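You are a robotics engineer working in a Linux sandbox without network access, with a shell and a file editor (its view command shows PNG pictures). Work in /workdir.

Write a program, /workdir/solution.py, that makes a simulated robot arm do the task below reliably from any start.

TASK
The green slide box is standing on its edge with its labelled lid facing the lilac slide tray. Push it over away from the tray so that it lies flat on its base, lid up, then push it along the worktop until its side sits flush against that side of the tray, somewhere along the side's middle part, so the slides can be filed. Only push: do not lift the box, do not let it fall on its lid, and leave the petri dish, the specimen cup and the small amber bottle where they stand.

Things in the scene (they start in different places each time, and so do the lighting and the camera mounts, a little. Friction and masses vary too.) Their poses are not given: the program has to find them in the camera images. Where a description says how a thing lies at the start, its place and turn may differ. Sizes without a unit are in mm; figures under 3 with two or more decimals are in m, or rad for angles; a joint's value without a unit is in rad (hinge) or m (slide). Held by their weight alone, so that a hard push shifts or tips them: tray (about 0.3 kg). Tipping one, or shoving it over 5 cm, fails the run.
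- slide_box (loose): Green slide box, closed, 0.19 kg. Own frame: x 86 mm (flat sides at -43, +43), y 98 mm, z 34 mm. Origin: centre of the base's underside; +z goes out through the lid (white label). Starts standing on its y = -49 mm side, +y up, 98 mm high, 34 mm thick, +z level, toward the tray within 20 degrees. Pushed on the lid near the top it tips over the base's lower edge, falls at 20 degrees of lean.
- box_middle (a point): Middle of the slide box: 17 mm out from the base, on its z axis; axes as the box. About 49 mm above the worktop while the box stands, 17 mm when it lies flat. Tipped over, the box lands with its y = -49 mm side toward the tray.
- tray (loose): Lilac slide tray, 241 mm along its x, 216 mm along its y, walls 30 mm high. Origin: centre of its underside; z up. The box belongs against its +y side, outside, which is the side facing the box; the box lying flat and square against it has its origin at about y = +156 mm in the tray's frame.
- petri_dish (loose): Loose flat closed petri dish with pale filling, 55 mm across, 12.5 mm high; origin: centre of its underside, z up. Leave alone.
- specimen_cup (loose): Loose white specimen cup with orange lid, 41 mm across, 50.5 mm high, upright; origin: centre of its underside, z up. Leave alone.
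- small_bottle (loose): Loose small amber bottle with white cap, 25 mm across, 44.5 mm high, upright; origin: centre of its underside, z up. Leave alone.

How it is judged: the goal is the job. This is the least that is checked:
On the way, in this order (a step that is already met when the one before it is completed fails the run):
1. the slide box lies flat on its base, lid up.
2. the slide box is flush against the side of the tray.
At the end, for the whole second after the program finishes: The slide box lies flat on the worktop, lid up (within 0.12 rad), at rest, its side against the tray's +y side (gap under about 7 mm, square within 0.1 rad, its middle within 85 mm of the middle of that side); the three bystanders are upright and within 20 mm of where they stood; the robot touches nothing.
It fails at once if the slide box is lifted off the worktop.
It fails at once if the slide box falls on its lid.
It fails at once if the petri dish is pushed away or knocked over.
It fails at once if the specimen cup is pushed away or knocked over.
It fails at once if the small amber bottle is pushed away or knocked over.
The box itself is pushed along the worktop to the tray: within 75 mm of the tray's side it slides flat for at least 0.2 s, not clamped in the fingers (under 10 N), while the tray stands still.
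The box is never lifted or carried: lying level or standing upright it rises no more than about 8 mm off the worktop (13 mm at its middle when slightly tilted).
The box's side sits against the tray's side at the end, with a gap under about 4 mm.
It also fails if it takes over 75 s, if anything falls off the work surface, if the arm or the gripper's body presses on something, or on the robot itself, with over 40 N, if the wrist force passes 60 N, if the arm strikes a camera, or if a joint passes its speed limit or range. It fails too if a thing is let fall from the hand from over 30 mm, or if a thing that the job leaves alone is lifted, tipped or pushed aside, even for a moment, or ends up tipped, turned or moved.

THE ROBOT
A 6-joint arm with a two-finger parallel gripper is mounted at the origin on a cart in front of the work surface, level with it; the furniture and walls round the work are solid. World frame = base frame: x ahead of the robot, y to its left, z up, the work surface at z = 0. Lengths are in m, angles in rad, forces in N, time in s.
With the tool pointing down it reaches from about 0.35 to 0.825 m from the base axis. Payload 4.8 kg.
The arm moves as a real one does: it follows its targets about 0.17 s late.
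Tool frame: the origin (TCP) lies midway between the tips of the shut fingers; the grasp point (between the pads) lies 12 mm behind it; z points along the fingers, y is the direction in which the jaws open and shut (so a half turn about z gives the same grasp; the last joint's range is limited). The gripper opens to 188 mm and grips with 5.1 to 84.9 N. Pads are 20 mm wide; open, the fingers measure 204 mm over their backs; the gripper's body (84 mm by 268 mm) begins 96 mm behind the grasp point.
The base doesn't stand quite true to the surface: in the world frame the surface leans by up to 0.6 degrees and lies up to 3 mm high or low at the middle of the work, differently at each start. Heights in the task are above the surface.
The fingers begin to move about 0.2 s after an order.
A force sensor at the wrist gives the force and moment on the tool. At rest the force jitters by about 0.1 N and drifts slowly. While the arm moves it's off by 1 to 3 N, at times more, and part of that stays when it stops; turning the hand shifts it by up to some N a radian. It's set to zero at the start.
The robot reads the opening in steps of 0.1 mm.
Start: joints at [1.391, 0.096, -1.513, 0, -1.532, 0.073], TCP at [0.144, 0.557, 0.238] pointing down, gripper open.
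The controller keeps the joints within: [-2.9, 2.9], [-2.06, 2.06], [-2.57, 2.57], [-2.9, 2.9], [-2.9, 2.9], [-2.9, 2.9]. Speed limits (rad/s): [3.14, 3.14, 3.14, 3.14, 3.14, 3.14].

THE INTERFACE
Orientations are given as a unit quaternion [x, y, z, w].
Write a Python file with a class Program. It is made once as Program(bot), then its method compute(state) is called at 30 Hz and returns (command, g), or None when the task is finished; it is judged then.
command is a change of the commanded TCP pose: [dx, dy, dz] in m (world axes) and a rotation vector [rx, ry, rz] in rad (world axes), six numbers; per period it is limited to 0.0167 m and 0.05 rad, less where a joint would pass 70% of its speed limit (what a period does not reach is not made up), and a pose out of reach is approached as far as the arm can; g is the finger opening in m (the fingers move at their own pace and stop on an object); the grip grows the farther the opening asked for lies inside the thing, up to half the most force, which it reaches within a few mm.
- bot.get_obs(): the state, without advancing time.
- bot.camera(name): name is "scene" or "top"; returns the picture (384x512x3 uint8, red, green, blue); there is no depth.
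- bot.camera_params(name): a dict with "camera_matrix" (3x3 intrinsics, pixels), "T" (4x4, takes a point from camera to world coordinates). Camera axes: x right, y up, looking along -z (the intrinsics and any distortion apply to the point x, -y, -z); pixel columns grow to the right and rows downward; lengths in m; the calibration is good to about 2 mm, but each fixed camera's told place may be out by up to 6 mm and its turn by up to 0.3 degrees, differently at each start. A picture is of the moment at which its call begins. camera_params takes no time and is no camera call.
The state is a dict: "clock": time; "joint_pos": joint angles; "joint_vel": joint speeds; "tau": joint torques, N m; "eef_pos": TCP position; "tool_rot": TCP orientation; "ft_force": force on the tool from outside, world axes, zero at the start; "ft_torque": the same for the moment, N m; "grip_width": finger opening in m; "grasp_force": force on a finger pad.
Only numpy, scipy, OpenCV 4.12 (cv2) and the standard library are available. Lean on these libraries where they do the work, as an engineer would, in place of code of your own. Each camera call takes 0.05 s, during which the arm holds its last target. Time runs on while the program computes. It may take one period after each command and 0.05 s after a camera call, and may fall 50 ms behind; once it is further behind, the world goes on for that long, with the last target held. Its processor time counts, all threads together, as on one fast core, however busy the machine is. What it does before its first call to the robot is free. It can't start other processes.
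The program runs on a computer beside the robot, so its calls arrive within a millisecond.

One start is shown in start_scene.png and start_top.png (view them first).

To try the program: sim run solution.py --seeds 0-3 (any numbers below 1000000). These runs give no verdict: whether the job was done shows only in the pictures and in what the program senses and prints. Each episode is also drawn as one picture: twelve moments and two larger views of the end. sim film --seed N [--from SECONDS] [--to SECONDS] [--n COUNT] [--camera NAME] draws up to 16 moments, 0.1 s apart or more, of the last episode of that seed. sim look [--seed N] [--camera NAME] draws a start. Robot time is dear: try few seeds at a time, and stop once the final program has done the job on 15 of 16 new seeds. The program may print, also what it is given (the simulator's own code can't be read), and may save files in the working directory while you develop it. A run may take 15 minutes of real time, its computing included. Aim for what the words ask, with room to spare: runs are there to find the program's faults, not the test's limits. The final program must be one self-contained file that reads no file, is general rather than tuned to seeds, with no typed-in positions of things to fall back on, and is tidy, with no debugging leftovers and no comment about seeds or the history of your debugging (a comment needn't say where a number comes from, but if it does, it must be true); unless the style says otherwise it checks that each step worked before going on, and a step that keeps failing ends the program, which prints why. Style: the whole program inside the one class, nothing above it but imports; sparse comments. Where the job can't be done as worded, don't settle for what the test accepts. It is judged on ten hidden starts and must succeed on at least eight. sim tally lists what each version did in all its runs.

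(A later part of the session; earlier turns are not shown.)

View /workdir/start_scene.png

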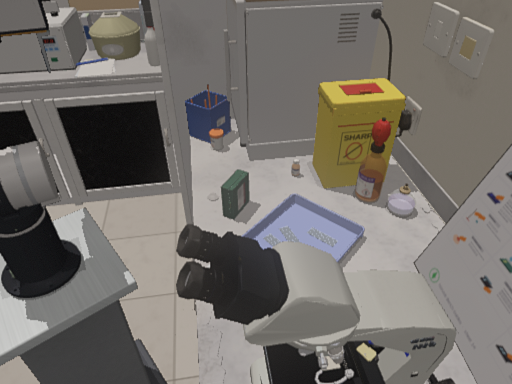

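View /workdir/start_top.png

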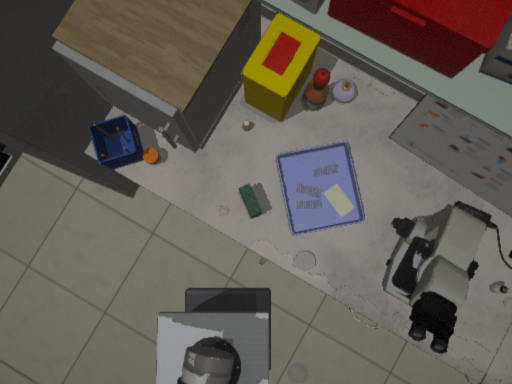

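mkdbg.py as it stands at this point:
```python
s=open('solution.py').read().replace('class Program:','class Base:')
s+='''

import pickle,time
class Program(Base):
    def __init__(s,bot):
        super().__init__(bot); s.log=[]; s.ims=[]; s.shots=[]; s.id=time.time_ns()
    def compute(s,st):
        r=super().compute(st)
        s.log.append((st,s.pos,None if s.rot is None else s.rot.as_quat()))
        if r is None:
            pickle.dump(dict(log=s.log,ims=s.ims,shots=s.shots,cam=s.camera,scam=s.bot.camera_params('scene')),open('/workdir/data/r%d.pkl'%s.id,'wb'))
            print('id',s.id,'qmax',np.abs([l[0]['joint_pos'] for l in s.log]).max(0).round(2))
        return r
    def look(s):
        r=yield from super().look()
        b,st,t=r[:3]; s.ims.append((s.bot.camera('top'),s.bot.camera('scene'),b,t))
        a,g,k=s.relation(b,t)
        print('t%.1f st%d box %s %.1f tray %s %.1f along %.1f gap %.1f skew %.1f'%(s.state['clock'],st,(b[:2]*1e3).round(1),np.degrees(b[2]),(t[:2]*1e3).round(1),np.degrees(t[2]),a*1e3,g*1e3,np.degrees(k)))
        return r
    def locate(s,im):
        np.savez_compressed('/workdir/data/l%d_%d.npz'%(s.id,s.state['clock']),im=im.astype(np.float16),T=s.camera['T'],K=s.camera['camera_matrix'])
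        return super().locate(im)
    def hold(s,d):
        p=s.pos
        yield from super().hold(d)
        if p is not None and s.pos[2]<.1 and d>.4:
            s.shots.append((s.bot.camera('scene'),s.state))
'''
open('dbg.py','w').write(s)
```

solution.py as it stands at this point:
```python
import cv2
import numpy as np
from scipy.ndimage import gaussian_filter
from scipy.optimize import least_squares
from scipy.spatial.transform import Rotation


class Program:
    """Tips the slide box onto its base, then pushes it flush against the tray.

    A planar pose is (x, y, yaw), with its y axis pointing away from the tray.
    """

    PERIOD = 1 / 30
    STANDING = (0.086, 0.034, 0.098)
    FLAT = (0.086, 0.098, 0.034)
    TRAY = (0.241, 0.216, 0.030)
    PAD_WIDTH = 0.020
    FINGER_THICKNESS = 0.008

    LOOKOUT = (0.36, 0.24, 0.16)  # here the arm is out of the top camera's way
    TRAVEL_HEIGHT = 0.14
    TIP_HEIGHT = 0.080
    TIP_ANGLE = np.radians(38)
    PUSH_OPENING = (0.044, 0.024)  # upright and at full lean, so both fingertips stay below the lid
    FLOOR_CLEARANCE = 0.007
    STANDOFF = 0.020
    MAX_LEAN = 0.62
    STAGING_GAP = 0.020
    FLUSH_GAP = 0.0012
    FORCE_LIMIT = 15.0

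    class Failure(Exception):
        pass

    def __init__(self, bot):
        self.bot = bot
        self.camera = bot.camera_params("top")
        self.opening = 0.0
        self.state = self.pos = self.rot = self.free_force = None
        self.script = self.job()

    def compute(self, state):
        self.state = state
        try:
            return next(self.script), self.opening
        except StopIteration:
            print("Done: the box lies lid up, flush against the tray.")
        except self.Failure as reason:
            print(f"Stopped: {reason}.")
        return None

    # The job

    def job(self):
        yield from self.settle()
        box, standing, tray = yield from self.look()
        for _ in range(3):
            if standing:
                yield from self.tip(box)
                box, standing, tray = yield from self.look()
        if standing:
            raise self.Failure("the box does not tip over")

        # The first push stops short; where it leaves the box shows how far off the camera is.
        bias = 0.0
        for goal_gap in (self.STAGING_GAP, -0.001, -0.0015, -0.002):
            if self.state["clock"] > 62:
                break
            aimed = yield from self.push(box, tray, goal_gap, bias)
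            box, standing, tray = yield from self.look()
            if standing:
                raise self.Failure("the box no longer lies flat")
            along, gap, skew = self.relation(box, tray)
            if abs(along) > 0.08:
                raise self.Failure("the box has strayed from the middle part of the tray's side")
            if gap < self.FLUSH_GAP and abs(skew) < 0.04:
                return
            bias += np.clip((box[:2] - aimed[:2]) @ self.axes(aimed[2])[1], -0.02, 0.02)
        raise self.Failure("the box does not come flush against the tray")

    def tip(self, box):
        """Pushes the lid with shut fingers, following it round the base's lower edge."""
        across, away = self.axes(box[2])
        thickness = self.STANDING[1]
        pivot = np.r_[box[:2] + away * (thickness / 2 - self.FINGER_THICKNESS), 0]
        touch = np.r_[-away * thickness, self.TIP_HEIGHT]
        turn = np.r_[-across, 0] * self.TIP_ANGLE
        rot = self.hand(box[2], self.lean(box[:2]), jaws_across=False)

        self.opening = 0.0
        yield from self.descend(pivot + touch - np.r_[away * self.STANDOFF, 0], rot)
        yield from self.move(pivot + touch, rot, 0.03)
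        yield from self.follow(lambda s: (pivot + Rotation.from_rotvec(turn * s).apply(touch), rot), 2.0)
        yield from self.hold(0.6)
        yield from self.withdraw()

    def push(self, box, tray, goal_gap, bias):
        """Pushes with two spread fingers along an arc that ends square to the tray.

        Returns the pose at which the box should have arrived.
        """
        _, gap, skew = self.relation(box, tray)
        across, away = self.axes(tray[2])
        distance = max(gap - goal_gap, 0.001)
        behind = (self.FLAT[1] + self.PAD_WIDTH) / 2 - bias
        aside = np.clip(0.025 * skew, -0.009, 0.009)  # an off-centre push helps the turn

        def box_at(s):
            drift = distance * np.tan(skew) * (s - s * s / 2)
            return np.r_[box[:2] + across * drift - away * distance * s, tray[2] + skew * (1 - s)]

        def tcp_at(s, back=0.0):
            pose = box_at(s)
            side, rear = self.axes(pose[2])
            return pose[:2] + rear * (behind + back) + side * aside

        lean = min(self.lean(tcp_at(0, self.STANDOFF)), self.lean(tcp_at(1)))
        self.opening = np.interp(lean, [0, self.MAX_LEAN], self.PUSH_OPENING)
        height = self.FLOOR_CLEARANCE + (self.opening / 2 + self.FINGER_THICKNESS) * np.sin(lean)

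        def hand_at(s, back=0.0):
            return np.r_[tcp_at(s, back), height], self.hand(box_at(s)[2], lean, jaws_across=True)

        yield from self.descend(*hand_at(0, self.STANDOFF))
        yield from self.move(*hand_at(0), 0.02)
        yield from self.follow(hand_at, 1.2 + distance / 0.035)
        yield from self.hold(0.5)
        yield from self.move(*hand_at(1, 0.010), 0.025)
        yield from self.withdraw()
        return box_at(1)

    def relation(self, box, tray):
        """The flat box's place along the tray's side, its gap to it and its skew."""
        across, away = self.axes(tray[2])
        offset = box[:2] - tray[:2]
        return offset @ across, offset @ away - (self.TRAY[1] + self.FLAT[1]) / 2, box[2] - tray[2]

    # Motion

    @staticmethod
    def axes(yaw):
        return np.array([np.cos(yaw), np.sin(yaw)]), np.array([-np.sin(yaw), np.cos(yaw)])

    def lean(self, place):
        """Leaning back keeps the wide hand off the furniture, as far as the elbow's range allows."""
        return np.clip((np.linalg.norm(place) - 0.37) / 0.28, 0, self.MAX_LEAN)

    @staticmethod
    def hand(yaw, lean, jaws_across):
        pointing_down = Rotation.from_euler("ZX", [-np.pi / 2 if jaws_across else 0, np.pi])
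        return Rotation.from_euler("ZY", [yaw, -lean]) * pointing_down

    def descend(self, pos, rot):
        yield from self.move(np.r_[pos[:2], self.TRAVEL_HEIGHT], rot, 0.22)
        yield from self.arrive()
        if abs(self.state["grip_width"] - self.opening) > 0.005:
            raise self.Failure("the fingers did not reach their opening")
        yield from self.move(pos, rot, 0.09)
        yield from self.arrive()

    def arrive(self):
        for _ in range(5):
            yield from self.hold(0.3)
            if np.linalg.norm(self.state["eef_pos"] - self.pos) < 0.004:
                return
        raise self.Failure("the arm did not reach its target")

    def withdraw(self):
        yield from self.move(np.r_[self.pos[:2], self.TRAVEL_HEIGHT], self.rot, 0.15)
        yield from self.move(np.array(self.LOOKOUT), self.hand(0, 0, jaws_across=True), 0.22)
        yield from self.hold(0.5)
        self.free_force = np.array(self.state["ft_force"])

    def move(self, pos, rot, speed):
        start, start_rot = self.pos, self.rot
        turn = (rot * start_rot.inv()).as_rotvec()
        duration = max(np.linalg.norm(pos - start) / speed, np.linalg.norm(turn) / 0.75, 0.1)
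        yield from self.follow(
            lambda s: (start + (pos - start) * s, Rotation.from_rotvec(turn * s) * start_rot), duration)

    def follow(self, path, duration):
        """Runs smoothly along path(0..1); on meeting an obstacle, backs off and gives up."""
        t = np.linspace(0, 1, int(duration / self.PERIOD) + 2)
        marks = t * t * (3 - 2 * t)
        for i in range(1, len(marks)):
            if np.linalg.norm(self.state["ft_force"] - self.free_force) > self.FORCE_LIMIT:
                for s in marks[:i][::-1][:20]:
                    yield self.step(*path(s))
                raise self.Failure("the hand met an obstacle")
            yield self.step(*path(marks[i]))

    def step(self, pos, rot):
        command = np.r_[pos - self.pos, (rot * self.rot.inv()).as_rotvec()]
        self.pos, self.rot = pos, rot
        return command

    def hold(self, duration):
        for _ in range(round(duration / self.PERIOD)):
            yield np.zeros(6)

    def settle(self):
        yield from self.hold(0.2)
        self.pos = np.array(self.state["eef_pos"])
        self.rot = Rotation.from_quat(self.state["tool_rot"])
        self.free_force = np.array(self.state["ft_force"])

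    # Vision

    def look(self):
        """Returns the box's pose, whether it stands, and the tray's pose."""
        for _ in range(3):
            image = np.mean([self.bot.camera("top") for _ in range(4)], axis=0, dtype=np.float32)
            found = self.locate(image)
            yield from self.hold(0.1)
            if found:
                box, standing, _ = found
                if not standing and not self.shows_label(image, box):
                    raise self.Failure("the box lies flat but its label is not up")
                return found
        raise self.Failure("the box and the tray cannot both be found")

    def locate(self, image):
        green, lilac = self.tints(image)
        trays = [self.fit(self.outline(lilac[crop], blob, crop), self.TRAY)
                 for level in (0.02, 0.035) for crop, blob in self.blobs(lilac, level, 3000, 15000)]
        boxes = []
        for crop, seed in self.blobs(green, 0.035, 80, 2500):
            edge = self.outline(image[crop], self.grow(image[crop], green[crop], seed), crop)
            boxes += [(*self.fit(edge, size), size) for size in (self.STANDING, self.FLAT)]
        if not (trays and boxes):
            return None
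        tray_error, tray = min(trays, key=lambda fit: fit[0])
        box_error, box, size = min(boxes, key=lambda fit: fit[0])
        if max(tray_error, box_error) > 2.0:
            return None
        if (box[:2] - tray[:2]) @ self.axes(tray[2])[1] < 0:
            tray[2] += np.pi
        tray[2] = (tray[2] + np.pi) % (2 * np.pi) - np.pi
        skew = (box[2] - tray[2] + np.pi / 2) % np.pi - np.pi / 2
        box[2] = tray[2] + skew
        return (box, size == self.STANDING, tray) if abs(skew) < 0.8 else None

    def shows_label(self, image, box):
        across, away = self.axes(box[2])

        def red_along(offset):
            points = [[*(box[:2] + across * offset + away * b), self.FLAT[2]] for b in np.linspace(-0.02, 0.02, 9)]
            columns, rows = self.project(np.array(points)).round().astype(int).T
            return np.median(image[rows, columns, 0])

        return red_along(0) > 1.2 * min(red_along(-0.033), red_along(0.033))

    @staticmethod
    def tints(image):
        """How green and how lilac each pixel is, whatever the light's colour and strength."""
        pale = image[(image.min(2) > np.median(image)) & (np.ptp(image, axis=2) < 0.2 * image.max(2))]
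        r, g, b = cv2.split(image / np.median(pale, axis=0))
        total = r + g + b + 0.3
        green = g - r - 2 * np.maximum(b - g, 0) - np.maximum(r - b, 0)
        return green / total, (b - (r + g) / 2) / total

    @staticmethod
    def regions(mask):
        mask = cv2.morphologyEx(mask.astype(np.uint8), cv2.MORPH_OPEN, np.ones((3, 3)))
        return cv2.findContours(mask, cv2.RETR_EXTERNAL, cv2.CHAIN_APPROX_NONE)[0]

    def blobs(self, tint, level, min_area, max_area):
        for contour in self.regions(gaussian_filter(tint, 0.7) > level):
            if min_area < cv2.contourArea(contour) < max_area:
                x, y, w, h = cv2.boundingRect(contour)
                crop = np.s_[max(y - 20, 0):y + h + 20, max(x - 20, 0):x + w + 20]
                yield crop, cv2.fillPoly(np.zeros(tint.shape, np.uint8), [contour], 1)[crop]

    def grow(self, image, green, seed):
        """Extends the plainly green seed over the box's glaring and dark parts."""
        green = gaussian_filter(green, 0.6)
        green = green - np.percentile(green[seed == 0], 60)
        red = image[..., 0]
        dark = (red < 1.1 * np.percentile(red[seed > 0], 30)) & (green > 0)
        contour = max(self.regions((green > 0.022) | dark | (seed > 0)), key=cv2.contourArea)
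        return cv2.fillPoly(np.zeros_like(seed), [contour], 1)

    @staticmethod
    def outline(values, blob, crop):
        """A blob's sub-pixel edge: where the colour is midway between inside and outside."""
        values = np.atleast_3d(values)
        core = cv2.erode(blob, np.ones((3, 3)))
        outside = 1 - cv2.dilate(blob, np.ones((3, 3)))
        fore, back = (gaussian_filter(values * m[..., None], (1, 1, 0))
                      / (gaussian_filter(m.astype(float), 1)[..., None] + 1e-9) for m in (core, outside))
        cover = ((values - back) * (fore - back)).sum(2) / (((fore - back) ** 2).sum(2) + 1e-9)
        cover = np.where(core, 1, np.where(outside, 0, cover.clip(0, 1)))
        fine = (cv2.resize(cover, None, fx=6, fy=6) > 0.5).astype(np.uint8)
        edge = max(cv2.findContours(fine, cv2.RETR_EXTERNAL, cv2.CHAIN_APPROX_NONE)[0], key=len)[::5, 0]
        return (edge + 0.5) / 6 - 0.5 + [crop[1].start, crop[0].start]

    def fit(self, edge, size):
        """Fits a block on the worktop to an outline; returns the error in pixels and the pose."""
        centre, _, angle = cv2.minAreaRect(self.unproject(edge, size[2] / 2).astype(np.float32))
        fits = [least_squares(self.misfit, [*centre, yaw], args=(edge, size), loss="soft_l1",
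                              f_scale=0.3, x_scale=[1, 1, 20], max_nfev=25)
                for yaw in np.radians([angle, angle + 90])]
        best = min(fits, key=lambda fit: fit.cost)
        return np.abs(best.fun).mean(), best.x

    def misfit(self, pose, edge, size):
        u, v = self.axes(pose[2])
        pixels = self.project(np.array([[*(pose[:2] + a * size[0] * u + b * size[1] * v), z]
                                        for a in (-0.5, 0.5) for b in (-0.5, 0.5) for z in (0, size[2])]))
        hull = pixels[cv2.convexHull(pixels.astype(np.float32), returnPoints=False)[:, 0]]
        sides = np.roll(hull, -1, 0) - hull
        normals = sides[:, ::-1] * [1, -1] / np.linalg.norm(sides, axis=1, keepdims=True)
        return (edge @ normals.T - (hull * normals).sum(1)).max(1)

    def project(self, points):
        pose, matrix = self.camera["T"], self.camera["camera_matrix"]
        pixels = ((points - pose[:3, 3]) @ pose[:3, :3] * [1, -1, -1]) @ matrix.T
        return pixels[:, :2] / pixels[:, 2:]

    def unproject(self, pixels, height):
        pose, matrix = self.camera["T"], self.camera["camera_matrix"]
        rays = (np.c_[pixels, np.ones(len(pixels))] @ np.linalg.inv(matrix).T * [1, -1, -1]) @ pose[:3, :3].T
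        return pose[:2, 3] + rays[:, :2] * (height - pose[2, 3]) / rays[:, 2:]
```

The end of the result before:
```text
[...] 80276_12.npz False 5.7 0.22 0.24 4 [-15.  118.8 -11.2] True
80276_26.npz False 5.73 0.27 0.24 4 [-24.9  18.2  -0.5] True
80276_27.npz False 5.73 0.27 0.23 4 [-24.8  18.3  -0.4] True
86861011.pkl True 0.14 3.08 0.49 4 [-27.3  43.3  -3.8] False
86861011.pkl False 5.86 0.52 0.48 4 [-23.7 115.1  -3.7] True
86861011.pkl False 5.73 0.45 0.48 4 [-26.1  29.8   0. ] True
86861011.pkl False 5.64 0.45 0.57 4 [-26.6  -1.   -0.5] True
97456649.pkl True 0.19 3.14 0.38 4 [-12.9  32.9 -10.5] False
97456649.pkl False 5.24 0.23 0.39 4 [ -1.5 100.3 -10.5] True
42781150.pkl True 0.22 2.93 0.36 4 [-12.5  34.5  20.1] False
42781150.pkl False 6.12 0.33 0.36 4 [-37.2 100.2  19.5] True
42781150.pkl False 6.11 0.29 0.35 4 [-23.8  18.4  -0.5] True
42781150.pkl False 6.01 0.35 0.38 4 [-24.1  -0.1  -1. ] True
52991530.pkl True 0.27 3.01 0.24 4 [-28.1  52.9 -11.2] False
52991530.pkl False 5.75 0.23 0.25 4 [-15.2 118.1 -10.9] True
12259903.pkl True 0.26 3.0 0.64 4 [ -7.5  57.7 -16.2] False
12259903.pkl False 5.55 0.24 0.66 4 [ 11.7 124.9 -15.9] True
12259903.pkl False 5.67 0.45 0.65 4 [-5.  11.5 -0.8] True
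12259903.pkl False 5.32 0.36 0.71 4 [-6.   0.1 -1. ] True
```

```bash
cd /workdir; sed -i 's/(self.STAGING_GAP, -0.001, -0.0015, -0.002)/[self.STAGING_GAP] + 3 * [-self.OVERTRAVEL]/; s/    FLUSH_GAP = 0.0012/    OVERTRAVEL = 0.0025\n    FLUSH_GAP = 0.001/' solution.py; python3 mkdbg.py; sim run dbg.py --seeds 161,173,176,163 | grep -v drawn; ls -t pics | head -4
```

```text
seed 161: ran (39.79 s, 0.64 s of it while the program computed)
  peaks (forces smoothed over 0.04 s; joint_speed as a share of its limit): {'wrist_N': 2.56, 'joint_speed': 0.5}
  printed:
    t0.7 st1 box [ 529.5 -113.7] -5.4 tray [ 559.4 -301.6] 5.1 along -12.9 gap 32.8 skew -10.5
    t12.9 st0 box [534.8 -45.5] -5.3 tray [ 559.4 -301.6] 5.1 along -1.5 gap 100.3 skew -10.5
    t26.4 st0 box [ 534.  -127.4] 4.1 tray [ 559.4 -301.6] 5.1 along -9.7 gap 18.8 skew -1.0
    t38.4 st0 box [ 534.8 -147.9] 3.9 tray [ 559.5 -302.4] 5.0 along -11.3 gap -1.0 skew -1.1
    Done: the box lies lid up, flush against the tray.
    id 1799218115250764539 qmax [1.39 0.84 2.47 0.41 1.53 2.25]
seed 173: ran (39.5 s, 0.62 s of it while the program computed)
  peaks (forces smoothed over 0.04 s; joint_speed as a share of its limit): {'wrist_N': 2.9, 'joint_speed': 0.56}
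  printed:
    t0.7 st1 box [ 418.8 -143.7] -1.2 tray [ 482.8 -345.6] 10.0 along -28.1 gap 52.9 skew -11.2
    t12.9 st0 box [420.2 -76.5] -1.2 tray [ 482.8 -345.6] 10.0 along -15.0 gap 118.9 skew -11.2
    t26.8 st0 box [ 427.9 -177.3] 9.4 tray [ 482.8 -345.6] 10.0 along -25.0 gap 18.3 skew -0.5
    t38.1 st0 box [ 431.1 -197.5] 9.7 tray [ 483.1 -347.1] 9.9 along -25.5 gap -0.7 skew -0.2
    Done: the box lies lid up, flush against the tray.
    id 1799218115227614221 qmax [1.39 0.79 2.36 0.11 1.53 2.25]
seed 176: ran (18.66 s, 0.38 s of it while the program computed)
  peaks (forces smoothed over 0.04 s; joint_speed as a share of its limit): {'wrist_N': 2.19, 'joint_speed': 0.73}
  printed:
    t0.7 st1 box [ 509.5 -203.8] 36.2 tray [ 578.8 -404.9] 17.2 along -6.6 gap 55.6 skew 18.9
    t14.3 st0 box [ 468.8 -149. ] 36.1 tray [ 578.8 -404.8] 17.3 along -29.1 gap 119.9 skew 18.8
    Stopped: the arm did not reach its target.
    id 1799218115332662314 qmax [1.39 0.77 2.35 0.69 1.53 2.21]
seed 163: ran (8.85 s, 0.18 s of it while the program computed)
  peaks (forces smoothed over 0.04 s; joint_speed as a share of its limit): {'wrist_N': 1.72, 'joint_speed': 0.42}
  printed:
    t0.7 st1 box [ 495.2 -259.4] -1.1 tray [ 581.8 -437.8] 18.5 along -25.6 gap 39.7 skew -19.5
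    Stopped: the arm did not reach its target.
    id 1799218115622904297 qmax [1.39 0.98 2.42 0.59 1.53 1.07]
4 run
film_22_176.png
film_22_173.png
film_22_163.png
film_22_161.png
```

```bash
cd /workdir; python3 -c "
import pickle,numpy as np
np.set_printoptions(suppress=True,linewidth=200)
for i,n in(('1799218115332662314',-110),('1799218115622904297',-200)):
  d=pickle.load(open('data/r%s.pkl'%i,'rb'));print()
  for st,p,q in d['log'][n::5]: print('%.2f'%st['clock'],(st['eef_pos']*1e3).round(1),(p*1e3).round(1),st['ft_force'].round(1),st['joint_pos'].round(2),st['joint_vel'].round(2))
"
```

View /workdir/pics/film_22_163.png

```text

13.26 [360.3 226.8 163.7] [360. 240. 160.] [-0.2 -0.5  0.4] [ 0.68 -0.29 -2.01 -0.02 -1.41  2.18] [ 0.05  0.09  0.09  0.08 -0.04  0.28]
13.43 [360.6 231.3 163.5] [360. 240. 160.] [ 0.3 -0.7 -0. ] [ 0.68 -0.28 -2.   -0.01 -1.41  2.2 ] [ 0.    0.04  0.03  0.01 -0.    0.06]
13.59 [361.1 231.9 162.9] [360. 240. 160.] [ 0.1 -0.9  0.1] [ 0.68 -0.27 -2.   -0.01 -1.41  2.21] [-0.    0.02  0.01 -0.    0.    0.  ]
13.76 [361.4 231.7 162.7] [360. 240. 160.] [-0.7 -1.1 -0. ] [ 0.68 -0.27 -2.   -0.01 -1.41  2.21] [-0.01  0.    0.    0.    0.01  0.  ]
14.39 [363.1 231.2 162.5] [360.4 238.2 159.9] [-0.1 -0.6  0.3] [ 0.67 -0.27 -2.   -0.01 -1.41  2.21] [-0.  0. -0. -0. -0. -0.]
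14.56 [364.7 229.9 162.6] [364.5 219.2 158.7] [-0.7 -0.4 -0.7] [ 0.67 -0.27 -2.   -0.01 -1.41  2.19] [-0.09 -0.05 -0.03 -0.    0.06 -0.19]
14.72 [370.8 216.2 162.3] [372.1 183.8 156.5] [ 0.3 -0.1 -0.3] [ 0.64 -0.3  -2.02 -0.01 -1.39  2.13] [-0.31 -0.25 -0.22 -0.02  0.08 -0.59]
14.89 [378.  183.6 160.7] [382.1 137.4 153.6] [ 0.  -0.9  0.9] [ 0.56 -0.35 -2.07 -0.01 -1.37  2.  ] [-0.55 -0.36 -0.29  0.    0.09 -1.  ]
15.06 [386.4 136.6 158.3] [393.3  85.2 150.3] [-0.6  0.1  1.2] [ 0.45 -0.41 -2.12 -0.01 -1.36  1.8 ] [-0.78 -0.35 -0.28  0.07  0.17 -1.38]
15.22 [397.4  85.6 155.3] [404.6  32.5 147. ] [ 1.1 -1.6  2.1] [ 0.31 -0.46 -2.15  0.01 -1.33  1.54] [-0.96 -0.21 -0.18  0.19  0.18 -1.66]
15.39 [408.5  33.2 152. ] [415.  -15.5 144. ] [-0.8 -0.5  0.5] [ 0.14 -0.48 -2.17  0.05 -1.3   1.26] [-1.02 -0.01 -0.04  0.28  0.17 -1.68]
15.56 [416.6 -16.1 147.7] [423.1 -53.5 141.7] [-1.8 -1.4 -1.7] [-0.02 -0.47 -2.17  0.1  -1.27  0.99] [-0.94  0.16  0.03  0.32  0.1  -1.51]
15.72 [423.6 -58.6 144.5] [428.  -76.2 140.3] [-0.8 -3.1 -0.2] [-0.16 -0.43 -2.16  0.15 -1.26  0.77] [-0.64  0.22  0.14  0.36  0.08 -1.1 ]
15.89 [428.5 -83.7 142.8] [428.9 -80.3 140. ] [-0.5 -1.9 -0.6] [-0.24 -0.4  -2.14  0.18 -1.25  0.63] [-0.31  0.14  0.09  0.12  0.03 -0.54]
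16.06 [430.3 -91.2 142.4] [428.9 -80.3 140. ] [-0.1 -1.1 -0. ] [-0.27 -0.39 -2.13  0.19 -1.25  0.59] [-0.03  0.03  0.02  0.04  0.   -0.08]
16.23 [431.4 -90.8 142.6] [428.9 -80.3 140. ] [-0.4 -0.6  0. ] [-0.27 -0.39 -2.13  0.2  -1.25  0.58] [ 0.    0.01  0.01  0.01  0.   -0.  ]
16.39 [431.7 -90.6 142.6] [428.9 -80.3 140. ] [-0.4 -0.8  0.3] [-0.27 -0.38 -2.13  0.2  -1.25  0.58] [-0.  0.  0.  0. -0. -0.]
16.56 [431.9 -90.4 142.6] [428.9 -80.3 140. ] [ 0.  -0.8  0.4] [-0.27 -0.38 -2.13  0.2  -1.25  0.58] [ 0.01  0.    0.   -0.   -0.    0.  ]
16.73 [432.  -89.7 142.6] [428.9 -80.3 140. ] [-0.2 -0.8  0.3] [-0.27 -0.38 -2.13  0.2  -1.25  0.59] [0.01 0.   0.   0.   0.   0.  ]
16.89 [432.1 -89.4 142.6] [428.9 -80.3 140. ] [-0.2 -0.7  0.2] [-0.27 -0.38 -2.13  0.2  -1.25  0.59] [ 0.  0.  0. -0. -0.  0.]
17.06 [432.1 -89.2 142.5] [428.9 -80.3 140. ] [-0.4 -0.9  0.1] [-0.27 -0.38 -2.13  0.2  -1.25  0.59] [-0.   -0.    0.    0.01  0.    0.  ]
17.23 [432.2 -89.1 142.6] [428.9 -80.3 140. ] [-0.4 -0.6  0.3] [-0.27 -0.38 -2.13  0.2  -1.25  0.59] [ 0.  0. -0.  0. -0. -0.]

0.92 [141.6 558.5 235.4] [143.2 554.6 235. ] [ 0.  -0.1 -0. ] [ 1.39  0.1  -1.51  0.   -1.53  0.07] [-0.  0. -0.  0. -0.  0.]
1.08 [142.4 556.1 237.7] [147.7 543.5 233.7] [0.3 0.3 0.8] [ 1.39  0.09 -1.52  0.   -1.53  0.08] [-0.   -0.13 -0.14 -0.04  0.03  0.03]
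1.25 [147.4 544.8 237.1] [155.  525.7 231.8] [-1.1  0.1  0.8] [ 1.38  0.06 -1.55 -0.01 -1.52  0.08] [-0.07 -0.24 -0.27 -0.05  0.07  0.06]
1.42 [155.3 527.4 235.5] [164.7 501.9 229.1] [-0.1  0.9  1.1] [ 1.37  0.01 -1.61 -0.02 -1.5   0.1 ] [-0.09 -0.33 -0.36 -0.06  0.1   0.09]
1.58 [164.8 504.6 233.3] [176.7 472.6 225.9] [-0.2  0.9 -0. ] [ 1.35 -0.05 -1.67 -0.03 -1.49  0.11] [-0.12 -0.42 -0.45 -0.08  0.11  0.11]
1.75 [176.3 475.8 230.5] [190.6 438.5 222.1] [ 0.9  0.4 -0.2] [ 1.33 -0.13 -1.75 -0.04 -1.47  0.13] [-0.17 -0.5  -0.51 -0.1   0.08  0.12]
1.92 [189.3 440.2 226.9] [206.3 400.2 217.9] [-0.3  0.4 -0.4] [ 1.3  -0.22 -1.84 -0.06 -1.46  0.15] [-0.22 -0.57 -0.54 -0.11  0.1   0.11]
2.08 [204.6 402.8 223.1] [223.4 358.4 213.3] [ 0.1 -0.1  2.1] [ 1.26 -0.32 -1.93 -0.08 -1.44  0.17] [-0.28 -0.63 -0.56 -0.11  0.08  0.09]
2.25 [221.5 361.6 218.7] [241.7 313.5 208.3] [-1.  -0.9  0.7] [ 1.2  -0.42 -2.03 -0.1  -1.43  0.18] [-0.36 -0.67 -0.56 -0.11  0.05  0.03]
2.42 [239.5 317.5 213.8] [261.  266.4 203.1] [ 0.  -1.   0.6] [ 1.13 -0.54 -2.12 -0.11 -1.43  0.18] [-0.47 -0.7  -0.53 -0.09  0.03 -0.06]
2.58 [258.5 271.  208.6] [281.  217.5 197.7] [-0.6 -0.4 -1.4] [ 1.04 -0.66 -2.2  -0.12 -1.42  0.16] [-0.62 -0.69 -0.49 -0.05  0.02 -0.2 ]
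2.75 [278.4 222.8 203.1] [301.5 167.5 192.2] [-0.  -1.3 -0.2] [ 0.92 -0.77 -2.28 -0.13 -1.42  0.11] [-0.81 -0.64 -0.42  0.    0.05 -0.37]
2.92 [300.  172.6 199.6] [322.1 117.  186.6] [ 1.2 -0.5  0.5] [ 0.77 -0.87 -2.34 -0.12 -1.4   0.03] [-1.03 -0.52 -0.35  0.14  0.08 -0.58]
3.08 [320.  122.7 193.4] [342.7  66.6 181. ] [ 1.8 -1.3 -1.2] [ 0.58 -0.94 -2.39 -0.09 -1.38 -0.08] [-1.22 -0.32 -0.22  0.26  0.2  -0.77]
3.25 [340.1  73.1 187.5] [363.   16.9 175.5] [-0.  -0.7 -0.1] [ 0.37 -0.97 -2.41 -0.03 -1.34 -0.22] [-1.33 -0.06 -0.11  0.38  0.29 -0.88]
3.42 [360.4  24.2 183.6] [382.8 -31.4 170.2] [-0.  -0.9  0.9] [ 0.15 -0.97 -2.42  0.04 -1.28 -0.37] [-1.29  0.17  0.    0.45  0.35 -0.89]
3.58 [377.7 -25.5 174.1] [401.7 -77.7 165.1] [-1.4 -0.  -0.7] [-0.06 -0.92 -2.42  0.11 -1.22 -0.51] [-1.22  0.4   0.08  0.46  0.38 -0.81]
3.75 [396.1 -72.1 168.9] [ 419.6 -121.4  160.2] [ 0.9 -0.1 -0.5] [-0.23 -0.84 -2.4   0.19 -1.16 -0.63] [-0.93  0.53  0.18  0.44  0.38 -0.67]
3.92 [ 413.7 -115.7  164.4] [ 436.1 -161.9  155.8] [ 1.3 -1.   1.5] [-0.37 -0.75 -2.36  0.26 -1.1  -0.73] [-0.73  0.59  0.23  0.39  0.35 -0.53]
4.08 [ 429.3 -156.1  157.3] [ 451.1 -198.6  151.7] [-0.8  0.6  0.7] [-0.48 -0.64 -2.32  0.32 -1.04 -0.81] [-0.56  0.58  0.27  0.35  0.32 -0.4 ]
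4.25 [ 443.8 -194.7  153.5] [ 464.3 -230.8  148.1] [0.1 0.9 0.6] [-0.56 -0.55 -2.28  0.37 -0.99 -0.87] [-0.42  0.54  0.27  0.19  0.26 -0.29]
4.42 [ 456.9 -227.6  149.8] [ 475.4 -258.   145.1] [-1.  -0.8  0.1] [-0.62 -0.47 -2.23  0.41 -0.95 -0.91] [-0.32  0.47  0.25  0.24  0.21 -0.21]
4.58 [ 468.2 -255.5  146.7] [ 484.2 -279.5  142.8] [0.8 0.5 0.7] [-0.67 -0.39 -2.19  0.45 -0.92 -0.94] [-0.23  0.39  0.22  0.19  0.16 -0.14]
4.75 [ 477.2 -277.9  144.2] [ 490.4 -294.7  141.1] [-0.6  0.9  0.5] [-0.7  -0.34 -2.16  0.47 -0.9  -0.95] [-0.16  0.3   0.18  0.15  0.12 -0.08]
4.92 [ 487.1 -294.1  143.7] [ 493.8 -303.   140.2] [0.7 0.3 1.1] [-0.72 -0.29 -2.13  0.5  -0.88 -0.96] [-0.08  0.22  0.14  0.12  0.1  -0.05]
5.08 [ 493.4 -303.   142.9] [ 494.4 -304.4  140. ] [0.6 0.1 0.7] [-0.73 -0.27 -2.12  0.51 -0.87 -0.97] [-0.03  0.1   0.06  0.06  0.04 -0.02]
5.25 [ 495.7 -305.5  142.8] [ 494.4 -304.4  140. ] [-0.2 -0.2  0.2] [-0.73 -0.26 -2.11  0.52 -0.86 -0.97] [-0.    0.02  0.01  0.01  0.01 -0.01]
5.42 [ 496.4 -305.9  142.9] [ 494.4 -304.4  136.7] [ 0.  -0.3  0.7] [-0.73 -0.26 -2.11  0.52 -0.86 -0.97] [-0.    0.   -0.    0.    0.01  0.  ]
5.58 [ 498. -307.  142.] [ 494.4 -304.4  120.5] [-0.2 -0.   1. ] [-0.73 -0.25 -2.11  0.52 -0.86 -0.98] [-0.    0.06  0.    0.05  0.09 -0.07]
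5.75 [ 498.3 -307.5  128.6] [ 494.4 -304.4   99.5] [-0.5 -0.4  0.8] [-0.73 -0.24 -2.12  0.54 -0.83 -1.  ] [-0.01  0.13 -0.13  0.11  0.19 -0.17]
5.92 [ 497.2 -306.6  106.9] [ 494.4 -304.4   83.3] [ 0.5 -0.1  0.6] [-0.74 -0.21 -2.14  0.56 -0.8  -1.03] [-0.01  0.15 -0.11  0.13  0.21 -0.2 ]
6.08 [ 496.7 -306.2   89.8] [ 494.4 -304.4   80. ] [-0.1 -0.8 -0.7] [-0.74 -0.19 -2.16  0.58 -0.77 -1.06] [-0.01  0.09 -0.06  0.09  0.12 -0.12]
6.25 [ 496.7 -306.3   84.2] [ 494.4 -304.4   80. ] [ 0.3 -0.4  0.8] [-0.74 -0.18 -2.16  0.59 -0.76 -1.07] [-0.    0.01 -0.01  0.02  0.03 -0.03]
6.42 [ 496.8 -306.3   83.5] [ 494.4 -304.4   80. ] [ 0.3 -0.3  0.8] [-0.74 -0.18 -2.16  0.59 -0.75 -1.07] [ 0.  0. -0.  0.  0. -0.]
6.58 [ 496.7 -306.2   83.3] [ 494.4 -304.4   80. ] [ 0.1 -0.3  0.6] [-0.74 -0.18 -2.16  0.59 -0.75 -1.07] [-0. -0.  0. -0.  0.  0.]
6.75 [ 496.7 -306.2   83.2] [ 494.4 -304.4   80. ] [ 0.1 -0.2  0.8] [-0.74 -0.18 -2.16  0.59 -0.75 -1.07] [ 0.  0.  0.  0. -0. -0.]
6.92 [ 496.7 -306.2   83.1] [ 494.4 -304.4   80. ] [ 0.1 -0.3  0.6] [-0.74 -0.18 -2.16  0.59 -0.75 -1.07] [-0.  0.  0.  0. -0. -0.]
7.08 [ 496.6 -306.2   83.1] [ 494.4 -304.4   80. ] [ 0.1 -0.3  0.9] [-0.74 -0.18 -2.16  0.59 -0.75 -1.07] [ 0. -0. -0.  0. -0.  0.]
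7.25 [ 496.7 -306.1   83.1] [ 494.4 -304.4   80. ] [ 0.2 -0.2  0.7] [-0.74 -0.18 -2.16  0.59 -0.75 -1.07] [ 0. -0.  0. -0. -0.  0.]
7.42 [ 496.6 -306.2   83.1] [ 494.4 -304.4   80. ] [ 0.3 -0.2  0.7] [-0.74 -0.18 -2.16  0.59 -0.75 -1.07] [-0. -0. -0.  0.  0.  0.]
```

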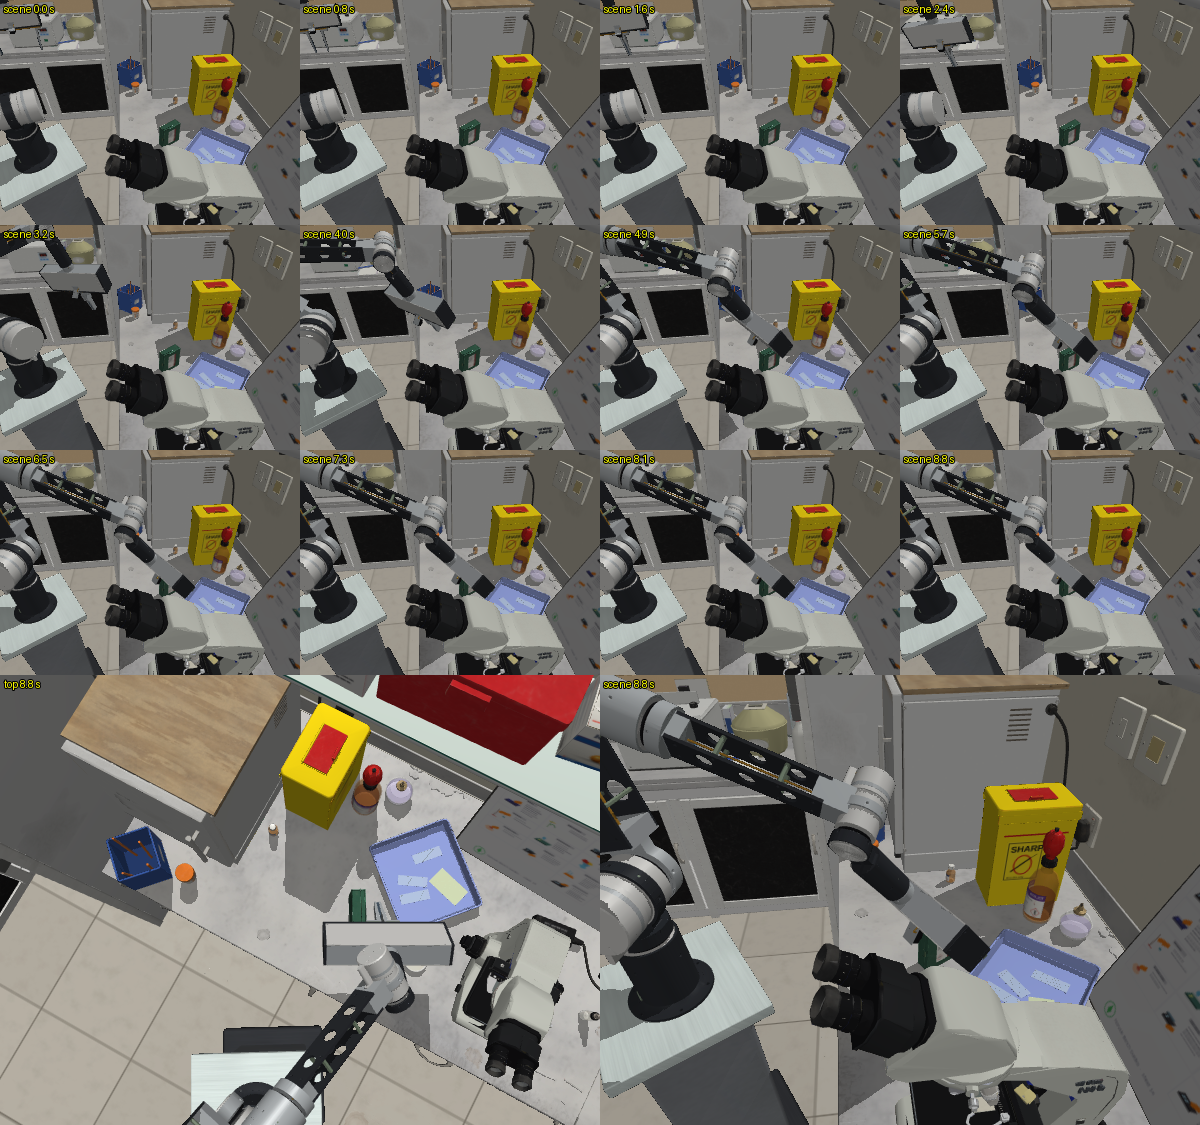

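```bash
cd /workdir; python3 - <<'E'
s=open('solution.py').read()
def rep(a,b):
    global s
    assert s.count(a)==1,a
    s=s.replace(a,b)
rep("""        for _ in range(5):
            yield from self.hold(0.3)
            if np.linalg.norm(self.state["eef_pos"] - self.pos) < 0.004:
                return
""","""        \"\"\"Waits for the arm, and makes up whatever part of the commands it did not carry out.\"\"\"
        pos, rot = self.pos, self.rot
        for _ in range(4):
            yield from self.hold(0.5)
            real_pos, real_rot = self.measured()
            if np.linalg.norm(real_pos - pos) < 0.0025 and (real_rot * rot.inv()).magnitude() < 0.012:
                return
            self.check_force()
            self.pos, self.rot = real_pos, real_rot
            yield from self.move(pos, rot, 0.03)
""".replace("            self.check_force()\n","            if self.blocked():\n                break\n"))
rep("""np.linalg.norm(self.state["ft_force"] - self.free_force) > self.FORCE_LIMIT:""","self.blocked():")
a=s.index("    def settle(self):");b=s.index("    # Vision")
s=s[:a]+'''    def measured(self):
        return np.array(self.state["eef_pos"]), Rotation.from_quat(self.state["tool_rot"])

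    def blocked(self):
        return np.linalg.norm(self.state["ft_force"] - self.free_force) > self.FORCE_LIMIT

'''+s[b:]
rep("        yield from self.settle()\n","        self.pos, self.rot = self.measured()\n")
rep("self.state = self.pos = self.rot = self.free_force = None","self.free_force = np.zeros(3)\n        self.state = self.pos = self.rot = None")
rep("/ 0.75, 0.1)","/ 0.55, 0.1)")
rep("self.lean(box[:2]), jaws","self.lean(box[:2]) / 2, jaws")
rep('["clock"] > 62','["clock"] > 58')
open('solution.py','w').write(s)
E
sed -i 's/and d>.4:/and d>.4 and 0:/' mkdbg.py; python3 mkdbg.py; sim run dbg.py --seeds 176,163,139,107 | grep -v drawn
```

```text
seed 176: ran (43.12 s, 0.72 s of it while the program computed)
  peaks (forces smoothed over 0.04 s; joint_speed as a share of its limit): {'wrist_N': 3.32, 'joint_speed': 0.53}
  printed:
    t0.5 st1 box [ 509.6 -203.8] 36.3 tray [ 578.8 -404.9] 17.2 along -6.5 gap 55.5 skew 19.1
    t15.8 st0 box [ 469.2 -149.3] 36.1 tray [ 578.8 -404.9] 17.3 along -28.9 gap 119.6 skew 18.8
    t29.6 st0 box [ 515.  -240.8] 16.5 tray [ 578.8 -404.8] 17.2 along -12.4 gap 18.5 skew -0.7
    t41.7 st0 box [ 521.1 -261.4] 17.1 tray [ 580. -408.] 17.1 along -13.2 gap 0.5 skew 0.1
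    Done: the box lies lid up, flush against the tray.
    id 1799218190761417118 qmax [1.39 0.6  2.28 0.59 1.53 2.26]
seed 163: ran (42.32 s, 0.72 s of it while the program computed)
  peaks (forces smoothed over 0.04 s; joint_speed as a share of its limit): {'wrist_N': 6.63, 'joint_speed': 0.48}
  printed:
    t0.5 st1 box [ 495.3 -259.4] -1.0 tray [ 582.1 -438.3] 18.3 along -26.1 gap 40.1 skew -19.3
    t14.8 st0 box [ 495.5 -192.4] -0.6 tray [ 581.8 -437.8] 18.4 along -4.3 gap 103.1 skew -19.0
    t28.5 st0 box [ 508.  -274.5] 18.1 tray [ 581.8 -437.9] 18.5 along -18.2 gap 21.5 skew -0.4
    t40.9 st0 box [ 515.5 -295. ] 18.7 tray [ 581.9 -438.5] 18.8 along -16.6 gap 0.2 skew -0.1
    Done: the box lies lid up, flush against the tray.
    id 1799218190761219488 qmax [1.39 0.73 2.41 0.64 1.53 2.26]
seed 139: ran (38.93 s, 0.67 s of it while the program computed)
  peaks (forces smoothed over 0.04 s; joint_speed as a share of its limit): {'wrist_N': 2.44, 'joint_speed': 0.41}
  printed:
    t0.5 st1 box [ 500.5 -138.3] -9.0 tray [ 496.6 -325.3] 1.6 along 9.2 gap 29.8 skew -10.6
    t14.0 st0 box [511.7 -73. ] -9.5 tray [ 496.6 -325.2] 1.6 along 22.1 gap 94.7 skew -11.1
    t26.4 st0 box [ 505.5 -154.7] 1.3 tray [ 496.6 -325.3] 1.6 along 13.7 gap 13.2 skew -0.3
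    t37.5 st0 box [ 505.4 -168.1] 0.7 tray [ 496.6 -325.5] 1.6 along 13.1 gap 0.1 skew -0.9
    Done: the box lies lid up, flush against the tray.
    id 1799218191495623795 qmax [1.39 0.63 2.45 0.33 1.53 2.26]
seed 107: ran (40.13 s, 0.66 s of it while the program computed)
  peaks (forces smoothed over 0.04 s; joint_speed as a share of its limit): {'wrist_N': 3.18, 'joint_speed': 0.56}
  printed:
    t0.5 st1 box [ 524.7 -122.3] 34.0 tray [ 582.2 -301.4] 14.7 along -10.1 gap 30.8 skew 19.3
    t15.4 st0 box [486.5 -68.1] 34.1 tray [ 582.2 -301.3] 14.7 along -33.3 gap 92.8 skew 19.4
    t27.7 st0 box [ 520.5 -140.7] 13.9 tray [ 582.2 -301.4] 14.7 along -18.8 gap 14.1 skew -0.8
    t38.7 st0 box [ 524.1 -157.4] 14.0 tray [ 582.4 -302. ] 14.6 along -20.1 gap -2.4 skew -0.6
    Done: the box lies lid up, flush against the tray.
    id 1799218191378737982 qmax [1.39 0.53 2.37 0.37 1.53 2.26]
4 run
```

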